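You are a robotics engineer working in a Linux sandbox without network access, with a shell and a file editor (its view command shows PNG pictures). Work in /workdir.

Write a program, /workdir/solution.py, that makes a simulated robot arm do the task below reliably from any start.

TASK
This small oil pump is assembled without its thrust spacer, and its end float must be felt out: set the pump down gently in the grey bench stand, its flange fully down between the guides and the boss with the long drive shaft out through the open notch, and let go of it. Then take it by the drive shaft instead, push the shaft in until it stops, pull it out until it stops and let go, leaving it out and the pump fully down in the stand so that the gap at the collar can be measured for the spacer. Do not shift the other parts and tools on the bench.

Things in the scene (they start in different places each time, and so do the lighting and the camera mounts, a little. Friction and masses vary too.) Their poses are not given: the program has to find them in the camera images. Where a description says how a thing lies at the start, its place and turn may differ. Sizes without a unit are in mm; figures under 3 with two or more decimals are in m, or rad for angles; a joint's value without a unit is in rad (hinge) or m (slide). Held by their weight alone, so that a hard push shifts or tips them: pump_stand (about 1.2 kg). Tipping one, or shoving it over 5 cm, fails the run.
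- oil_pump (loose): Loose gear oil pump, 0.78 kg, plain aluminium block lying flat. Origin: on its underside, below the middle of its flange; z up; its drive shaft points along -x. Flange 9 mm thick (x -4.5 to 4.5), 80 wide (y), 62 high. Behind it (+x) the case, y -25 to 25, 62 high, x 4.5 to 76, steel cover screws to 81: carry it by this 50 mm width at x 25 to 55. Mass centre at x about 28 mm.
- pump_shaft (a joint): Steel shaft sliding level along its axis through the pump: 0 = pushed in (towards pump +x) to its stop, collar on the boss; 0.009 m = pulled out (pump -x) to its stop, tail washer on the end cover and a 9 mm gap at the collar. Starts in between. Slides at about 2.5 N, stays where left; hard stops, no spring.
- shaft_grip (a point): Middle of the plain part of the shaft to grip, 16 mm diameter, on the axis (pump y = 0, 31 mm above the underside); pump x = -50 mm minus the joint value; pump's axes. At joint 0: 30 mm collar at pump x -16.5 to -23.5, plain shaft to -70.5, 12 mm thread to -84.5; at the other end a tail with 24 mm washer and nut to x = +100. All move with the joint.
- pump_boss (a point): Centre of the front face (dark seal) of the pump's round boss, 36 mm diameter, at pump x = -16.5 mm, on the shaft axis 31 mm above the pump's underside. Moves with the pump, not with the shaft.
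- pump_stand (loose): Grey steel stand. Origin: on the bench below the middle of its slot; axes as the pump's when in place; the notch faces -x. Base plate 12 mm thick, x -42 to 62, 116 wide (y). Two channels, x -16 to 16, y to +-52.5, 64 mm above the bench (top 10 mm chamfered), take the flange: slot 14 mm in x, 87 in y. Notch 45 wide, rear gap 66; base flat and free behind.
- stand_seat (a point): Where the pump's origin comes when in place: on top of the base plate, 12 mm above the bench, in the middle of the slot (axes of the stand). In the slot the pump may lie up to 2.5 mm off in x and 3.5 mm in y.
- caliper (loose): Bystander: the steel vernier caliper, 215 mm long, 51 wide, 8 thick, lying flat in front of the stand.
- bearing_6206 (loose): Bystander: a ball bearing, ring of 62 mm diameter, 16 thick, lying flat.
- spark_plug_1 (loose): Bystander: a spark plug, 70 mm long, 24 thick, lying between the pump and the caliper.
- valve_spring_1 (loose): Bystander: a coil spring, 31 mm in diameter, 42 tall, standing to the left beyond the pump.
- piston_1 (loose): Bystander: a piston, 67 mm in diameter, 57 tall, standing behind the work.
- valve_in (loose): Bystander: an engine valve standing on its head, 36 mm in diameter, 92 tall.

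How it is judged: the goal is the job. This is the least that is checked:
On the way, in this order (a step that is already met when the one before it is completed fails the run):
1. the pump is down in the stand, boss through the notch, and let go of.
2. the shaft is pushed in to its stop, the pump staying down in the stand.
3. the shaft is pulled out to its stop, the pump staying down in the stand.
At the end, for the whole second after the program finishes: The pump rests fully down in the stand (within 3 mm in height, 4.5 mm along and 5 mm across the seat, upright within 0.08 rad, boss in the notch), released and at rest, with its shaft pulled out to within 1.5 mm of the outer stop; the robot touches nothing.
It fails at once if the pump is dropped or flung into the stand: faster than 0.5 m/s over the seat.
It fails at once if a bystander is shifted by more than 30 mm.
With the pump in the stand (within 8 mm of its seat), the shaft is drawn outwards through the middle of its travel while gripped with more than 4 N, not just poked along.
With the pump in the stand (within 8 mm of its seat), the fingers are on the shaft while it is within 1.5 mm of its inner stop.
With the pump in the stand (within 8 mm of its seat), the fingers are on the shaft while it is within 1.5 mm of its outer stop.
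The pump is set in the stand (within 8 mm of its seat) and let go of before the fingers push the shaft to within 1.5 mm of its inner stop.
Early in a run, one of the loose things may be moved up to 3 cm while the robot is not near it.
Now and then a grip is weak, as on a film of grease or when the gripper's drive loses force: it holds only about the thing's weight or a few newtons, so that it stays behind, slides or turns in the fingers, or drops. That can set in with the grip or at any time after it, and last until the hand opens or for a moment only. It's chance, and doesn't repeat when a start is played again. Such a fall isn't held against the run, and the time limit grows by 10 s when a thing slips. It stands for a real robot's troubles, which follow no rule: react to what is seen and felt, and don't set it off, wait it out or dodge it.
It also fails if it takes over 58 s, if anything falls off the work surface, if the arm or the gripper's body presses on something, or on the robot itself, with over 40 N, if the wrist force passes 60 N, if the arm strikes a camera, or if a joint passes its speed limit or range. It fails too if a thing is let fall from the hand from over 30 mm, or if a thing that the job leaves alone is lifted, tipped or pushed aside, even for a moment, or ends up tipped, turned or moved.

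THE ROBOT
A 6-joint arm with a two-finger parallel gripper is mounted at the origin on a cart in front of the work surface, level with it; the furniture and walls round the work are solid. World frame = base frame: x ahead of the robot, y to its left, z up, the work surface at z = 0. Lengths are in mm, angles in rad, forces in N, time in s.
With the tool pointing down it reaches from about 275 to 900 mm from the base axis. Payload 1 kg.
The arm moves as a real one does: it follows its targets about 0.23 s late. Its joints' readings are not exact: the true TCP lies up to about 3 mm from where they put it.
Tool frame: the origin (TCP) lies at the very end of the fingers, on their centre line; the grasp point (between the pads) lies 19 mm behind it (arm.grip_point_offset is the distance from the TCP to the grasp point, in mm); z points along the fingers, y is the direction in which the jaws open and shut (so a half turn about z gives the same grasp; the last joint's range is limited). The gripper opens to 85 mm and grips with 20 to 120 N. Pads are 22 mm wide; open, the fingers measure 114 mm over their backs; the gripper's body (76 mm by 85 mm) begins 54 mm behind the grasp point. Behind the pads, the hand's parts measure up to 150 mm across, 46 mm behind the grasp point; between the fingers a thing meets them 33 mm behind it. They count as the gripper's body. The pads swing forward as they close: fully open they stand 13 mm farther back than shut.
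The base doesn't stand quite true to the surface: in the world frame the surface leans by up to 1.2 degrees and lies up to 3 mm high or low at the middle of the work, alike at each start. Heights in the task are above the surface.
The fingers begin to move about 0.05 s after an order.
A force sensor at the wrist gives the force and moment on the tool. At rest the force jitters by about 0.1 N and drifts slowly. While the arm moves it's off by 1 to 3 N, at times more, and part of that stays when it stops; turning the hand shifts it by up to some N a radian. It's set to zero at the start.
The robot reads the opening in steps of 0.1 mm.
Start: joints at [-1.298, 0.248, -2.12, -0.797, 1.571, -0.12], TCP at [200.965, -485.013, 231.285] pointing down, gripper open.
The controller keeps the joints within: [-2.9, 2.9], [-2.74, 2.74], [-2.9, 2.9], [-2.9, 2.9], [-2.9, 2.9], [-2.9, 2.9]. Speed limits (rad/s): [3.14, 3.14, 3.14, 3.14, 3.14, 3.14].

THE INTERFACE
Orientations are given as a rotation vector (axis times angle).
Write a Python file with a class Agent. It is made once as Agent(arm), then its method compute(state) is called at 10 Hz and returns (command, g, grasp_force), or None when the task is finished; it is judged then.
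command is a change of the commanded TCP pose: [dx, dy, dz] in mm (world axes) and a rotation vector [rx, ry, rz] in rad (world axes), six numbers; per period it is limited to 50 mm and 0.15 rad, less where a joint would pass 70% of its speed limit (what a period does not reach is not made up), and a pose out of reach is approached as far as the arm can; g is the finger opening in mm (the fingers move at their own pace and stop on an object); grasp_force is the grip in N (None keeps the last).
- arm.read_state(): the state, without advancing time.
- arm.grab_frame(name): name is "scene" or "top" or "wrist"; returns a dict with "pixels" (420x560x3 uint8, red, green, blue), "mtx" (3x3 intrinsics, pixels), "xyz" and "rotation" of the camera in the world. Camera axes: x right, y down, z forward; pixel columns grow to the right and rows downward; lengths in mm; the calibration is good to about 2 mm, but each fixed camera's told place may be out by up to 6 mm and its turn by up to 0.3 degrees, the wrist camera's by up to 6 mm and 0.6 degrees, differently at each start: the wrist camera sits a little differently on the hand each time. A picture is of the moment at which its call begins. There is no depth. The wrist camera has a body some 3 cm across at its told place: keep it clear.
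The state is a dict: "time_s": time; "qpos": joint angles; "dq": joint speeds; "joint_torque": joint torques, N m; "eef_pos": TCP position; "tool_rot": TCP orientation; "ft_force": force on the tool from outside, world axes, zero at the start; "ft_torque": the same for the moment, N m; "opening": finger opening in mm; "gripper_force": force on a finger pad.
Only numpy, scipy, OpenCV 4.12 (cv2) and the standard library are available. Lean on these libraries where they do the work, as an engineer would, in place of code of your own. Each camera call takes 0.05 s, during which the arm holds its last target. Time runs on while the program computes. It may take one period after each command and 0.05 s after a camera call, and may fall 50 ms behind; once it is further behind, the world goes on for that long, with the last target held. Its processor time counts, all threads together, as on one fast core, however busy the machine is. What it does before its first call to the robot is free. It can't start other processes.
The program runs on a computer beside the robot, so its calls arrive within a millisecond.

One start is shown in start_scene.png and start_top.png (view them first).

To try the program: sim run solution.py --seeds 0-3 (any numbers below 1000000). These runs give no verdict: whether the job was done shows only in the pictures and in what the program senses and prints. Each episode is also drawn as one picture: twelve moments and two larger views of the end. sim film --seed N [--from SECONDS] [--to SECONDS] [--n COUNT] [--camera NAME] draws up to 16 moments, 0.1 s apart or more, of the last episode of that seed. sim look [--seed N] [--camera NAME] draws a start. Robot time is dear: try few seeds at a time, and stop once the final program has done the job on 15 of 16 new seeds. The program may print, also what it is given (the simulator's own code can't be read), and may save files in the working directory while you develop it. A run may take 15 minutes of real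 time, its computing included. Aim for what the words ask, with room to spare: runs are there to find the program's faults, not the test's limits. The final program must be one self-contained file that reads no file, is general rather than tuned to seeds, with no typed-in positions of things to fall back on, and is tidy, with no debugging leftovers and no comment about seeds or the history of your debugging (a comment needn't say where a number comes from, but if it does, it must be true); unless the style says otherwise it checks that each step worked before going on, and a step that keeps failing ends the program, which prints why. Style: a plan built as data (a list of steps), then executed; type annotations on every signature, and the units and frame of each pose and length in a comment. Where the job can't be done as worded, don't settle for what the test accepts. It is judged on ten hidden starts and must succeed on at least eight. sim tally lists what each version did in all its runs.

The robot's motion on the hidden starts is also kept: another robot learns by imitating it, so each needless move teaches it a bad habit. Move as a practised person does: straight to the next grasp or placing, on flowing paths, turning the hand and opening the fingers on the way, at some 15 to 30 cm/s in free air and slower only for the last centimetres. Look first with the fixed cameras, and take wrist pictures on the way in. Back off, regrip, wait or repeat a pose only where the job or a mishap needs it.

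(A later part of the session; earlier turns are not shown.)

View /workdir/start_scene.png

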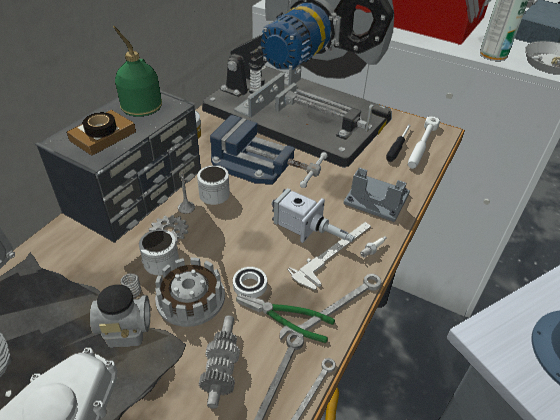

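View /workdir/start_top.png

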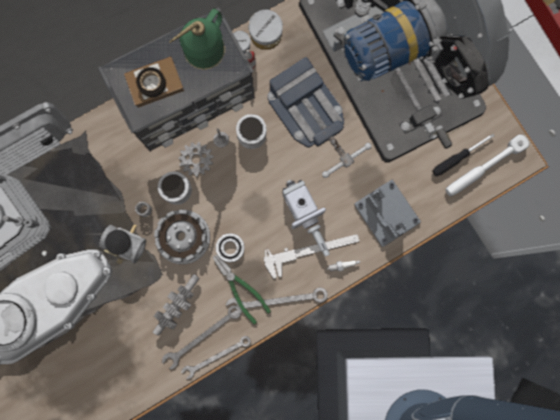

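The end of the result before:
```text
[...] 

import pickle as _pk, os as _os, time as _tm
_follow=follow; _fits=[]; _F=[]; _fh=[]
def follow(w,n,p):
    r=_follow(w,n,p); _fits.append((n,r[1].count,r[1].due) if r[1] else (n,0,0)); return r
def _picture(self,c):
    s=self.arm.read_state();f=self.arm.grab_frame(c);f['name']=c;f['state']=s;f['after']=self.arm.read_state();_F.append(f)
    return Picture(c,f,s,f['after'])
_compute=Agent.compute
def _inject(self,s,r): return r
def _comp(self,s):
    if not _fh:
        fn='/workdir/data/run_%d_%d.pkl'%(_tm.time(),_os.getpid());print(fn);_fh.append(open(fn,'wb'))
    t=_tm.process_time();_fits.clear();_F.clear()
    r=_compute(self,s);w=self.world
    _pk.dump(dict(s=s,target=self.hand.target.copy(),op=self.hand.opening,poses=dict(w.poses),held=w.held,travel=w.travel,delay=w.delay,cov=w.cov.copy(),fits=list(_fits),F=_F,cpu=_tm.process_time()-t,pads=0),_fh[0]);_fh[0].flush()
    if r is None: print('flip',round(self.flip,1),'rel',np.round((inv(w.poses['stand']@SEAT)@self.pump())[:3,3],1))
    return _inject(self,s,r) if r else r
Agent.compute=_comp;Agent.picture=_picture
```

```bash
cd /workdir && cat show.py; ls -t data | head -5; cat > /tmp/pad.py <<'E'
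import sys; sys.path.insert(0,'/workdir')
from show import *
for fn in sorted(glob.glob('data/run_*'))[-4:]:
    L=load(fn); print(fn)
    for k,r in enumerate(L):
        if any(f[0]=='pads' for f in r['fits']):
            print('%.1f'%r['s']['time_s'],r['fits'],d(r['poses']['wrist']))
    print(' final',d(L[-1]['poses']['wrist']))
E
python /tmp/pad.py
```

```text
import sys,pickle,glob
from solution import *
np.set_printoptions(precision=1,suppress=True,linewidth=250,floatmode='fixed')
def load(fn):
    L=[];f=open(fn,'rb')
    while True:
        try:L.append(pickle.load(f))
        except EOFError:return L
def d(T): return np.r_[T[:3,3],np.degrees(Rotation.from_matrix(T[:3,:3]).as_euler('xyz'))]
def world(r):
    w=World();w.poses=dict(r['poses']);w.held=r['held'];w.travel=r['travel'];w.cov[:len(r['cov']),:len(r['cov'])]=r['cov'];w.delay=r.get('delay',0);return w
def pic(f): return Picture(f['name'],f,f['state'],f.get('after',f['state']))
def draw(w,p,k=1):
    im=cv2.resize(p.rgb[...,::-1].astype('u1'),None,fx=k,fy=k,interpolation=cv2.INTER_CUBIC)
    for n,c in(('pump',(0,0,255)),('stand',(255,0,0))):
        e=w.outline(p,n)
        if e:
            for q,m in zip(e.pixels,e.marks): cv2.circle(im,tuple(np.round((q+.5)*k-.5).astype(int)),1,(0,255,0) if m else c,-1)
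    return im
def sheet(ims,n=4):
    while len(ims)%n: ims.append(ims[0]*0)
    cv2.imwrite('/tmp/a.png',np.vstack([np.hstack(ims[i:i+n]) for i in range(0,len(ims),n)]))
if __name__=='__main__':
    fn=glob.glob('data/run_*%s*'%sys.argv[1]);L=load(sorted(fn)[-1]);t0,t1=map(float,sys.argv[2:4]);ims=[]
    for r in L:
        s=r['s'];t=s['time_s']
        if not t0<=t<=t1: continue
        w=world(r);tool=pose(s['eef_pos'],s['tool_rot']);Rs=w.poses['stand'][:3,:3]
        print('%5.2f'%t,s['eef_pos'],'%4.0f'%np.degrees(yaw_of(tool)),'e',(r['target'][:3]-s['eef_pos'])@Rs,'F',s['ft_force']@Rs,'My %.2f'%(s['ft_torque']@tool[:3,1]),'o %.1f g %.0f'%(s['opening'],s['gripper_force']),'%dms'%(r['cpu']*1e3) if r['cpu']>.01 else '')
        if r['F']:
            print('      ',r['fits'],r['pads'],'pump',d(w.poses['pump']),'stand',d(w.poses['stand']),'tr %.1f dl %.0f'%(w.travel,w.delay*1e3),'rel',d(inv(w.poses['stand']@SEAT)@w.where('pump',tool)))
            for f in r['F']: ims.append(cv2.putText(draw(w,pic(f)),'%.1f'%t,(5,25),0,.8,(0,0,255),2))
    if ims: sheet(ims[::int(np.ceil(len(ims)/16))])
run_1799223204_5783.pkl
run_1799223204_5782.pkl
run_1799223204_5781.pkl
run_1799223204_5785.pkl
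run_1799223023_5653.pkl
data/run_1799223204_5781.pkl
2.1 [('stand', 50, 54), ('pump', 0, 0), ('pads', 10, 53)] [ 0.0  0.6 -0.1 -0.0 -0.0  0.0]
2.5 [('stand', 103, 109), ('pump', 0, 0), ('pads', 13, 49)] [-0.0 -0.7 -0.1  0.1  0.1 -0.1]
2.8 [('stand', 113, 121), ('pump', 0, 0), ('pads', 13, 41)] [-0.1 -1.7  0.7  0.1  0.1 -0.1]
3.2 [('stand', 130, 131), ('pump', 13, 57), ('pads', 16, 60)] [ 0.2 -1.8  1.1  0.1  0.0 -0.1]
3.6 [('stand', 147, 147), ('pump', 185, 196), ('pads', 26, 76)] [ 0.4 -1.6  0.1  0.1  0.0 -0.2]
3.9 [('stand', 90, 94), ('pump', 197, 204), ('pads', 16, 68)] [ 0.3 -2.3  0.3  0.1  0.0 -0.2]
 final [-3.0 -3.3  0.5  0.1 -0.1 -0.5]
data/run_1799223204_5782.pkl
2.5 [('stand', 32, 32), ('pump', 0, 0), ('pads', 8, 18)] [-0.4  0.8  0.2 -0.0 -0.0 -0.1]
2.8 [('stand', 78, 80), ('pump', 0, 0), ('pads', 12, 24)] [-0.9 -0.9  2.7 -0.0  0.1 -0.1]
3.2 [('stand', 76, 80), ('pump', 86, 87), ('pads', 13, 39)] [-1.2 -0.7  2.3 -0.0  0.1 -0.1]
3.6 [('stand', 117, 139), ('pump', 182, 187), ('pads', 32, 65)] [-1.5 -0.8  2.6 -0.1  0.1 -0.1]
3.9 [('stand', 62, 76), ('pump', 217, 224), ('pads', 20, 35)] [-1.2 -1.4  2.6 -0.1  0.1 -0.2]
 final [-3.9 -2.2  2.3 -0.3  0.1 -0.4]
data/run_1799223204_5783.pkl
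2.5 [('stand', 110, 118), ('pump', 0, 0), ('pads', 23, 41)] [ 2.7 -0.4  1.1 -0.0  0.2 -0.1]
2.9 [('stand', 124, 129), ('pump', 6, 28), ('pads', 14, 45)] [ 3.1 -0.3 -0.5  0.0  0.5 -0.1]
3.2 [('stand', 136, 145), ('pump', 93, 106), ('pads', 23, 29)] [ 3.0 -1.0 -1.1  0.0  0.6 -0.1]
3.6 [('stand', 130, 130), ('pump', 161, 170), ('pads', 26, 57)] [ 2.5 -1.3 -0.8  0.1  0.6 -0.1]
 final [-0.7 -2.8 -1.9  0.2  0.7 -0.2]
data/run_1799223204_5785.pkl
2.1 [('stand', 65, 65), ('pump', 0, 0), ('pads', 13, 26)] [-0.6 -2.3 -0.5  0.1 -0.1  0.1]
2.5 [('stand', 124, 131), ('pump', 0, 0), ('pads', 18, 32)] [ 1.0 -4.2 -1.0  0.2  0.1 -0.1]
2.8 [('stand', 137, 140), ('pump', 0, 0), ('pads', 30, 45)] [ 1.2 -4.4 -1.6  0.2  0.2 -0.2]
3.2 [('stand', 142, 142), ('pump', 81, 82), ('pads', 30, 45)] [ 0.8 -4.3 -1.0  0.2  0.3 -0.2]
3.6 [('stand', 94, 94), ('pump', 188, 196), ('pads', 26, 59)] [ 0.3 -4.1 -1.3  0.2  0.4 -0.2]
 final [-1.2 -6.5 -1.3  0.2  0.2 -0.5]
```

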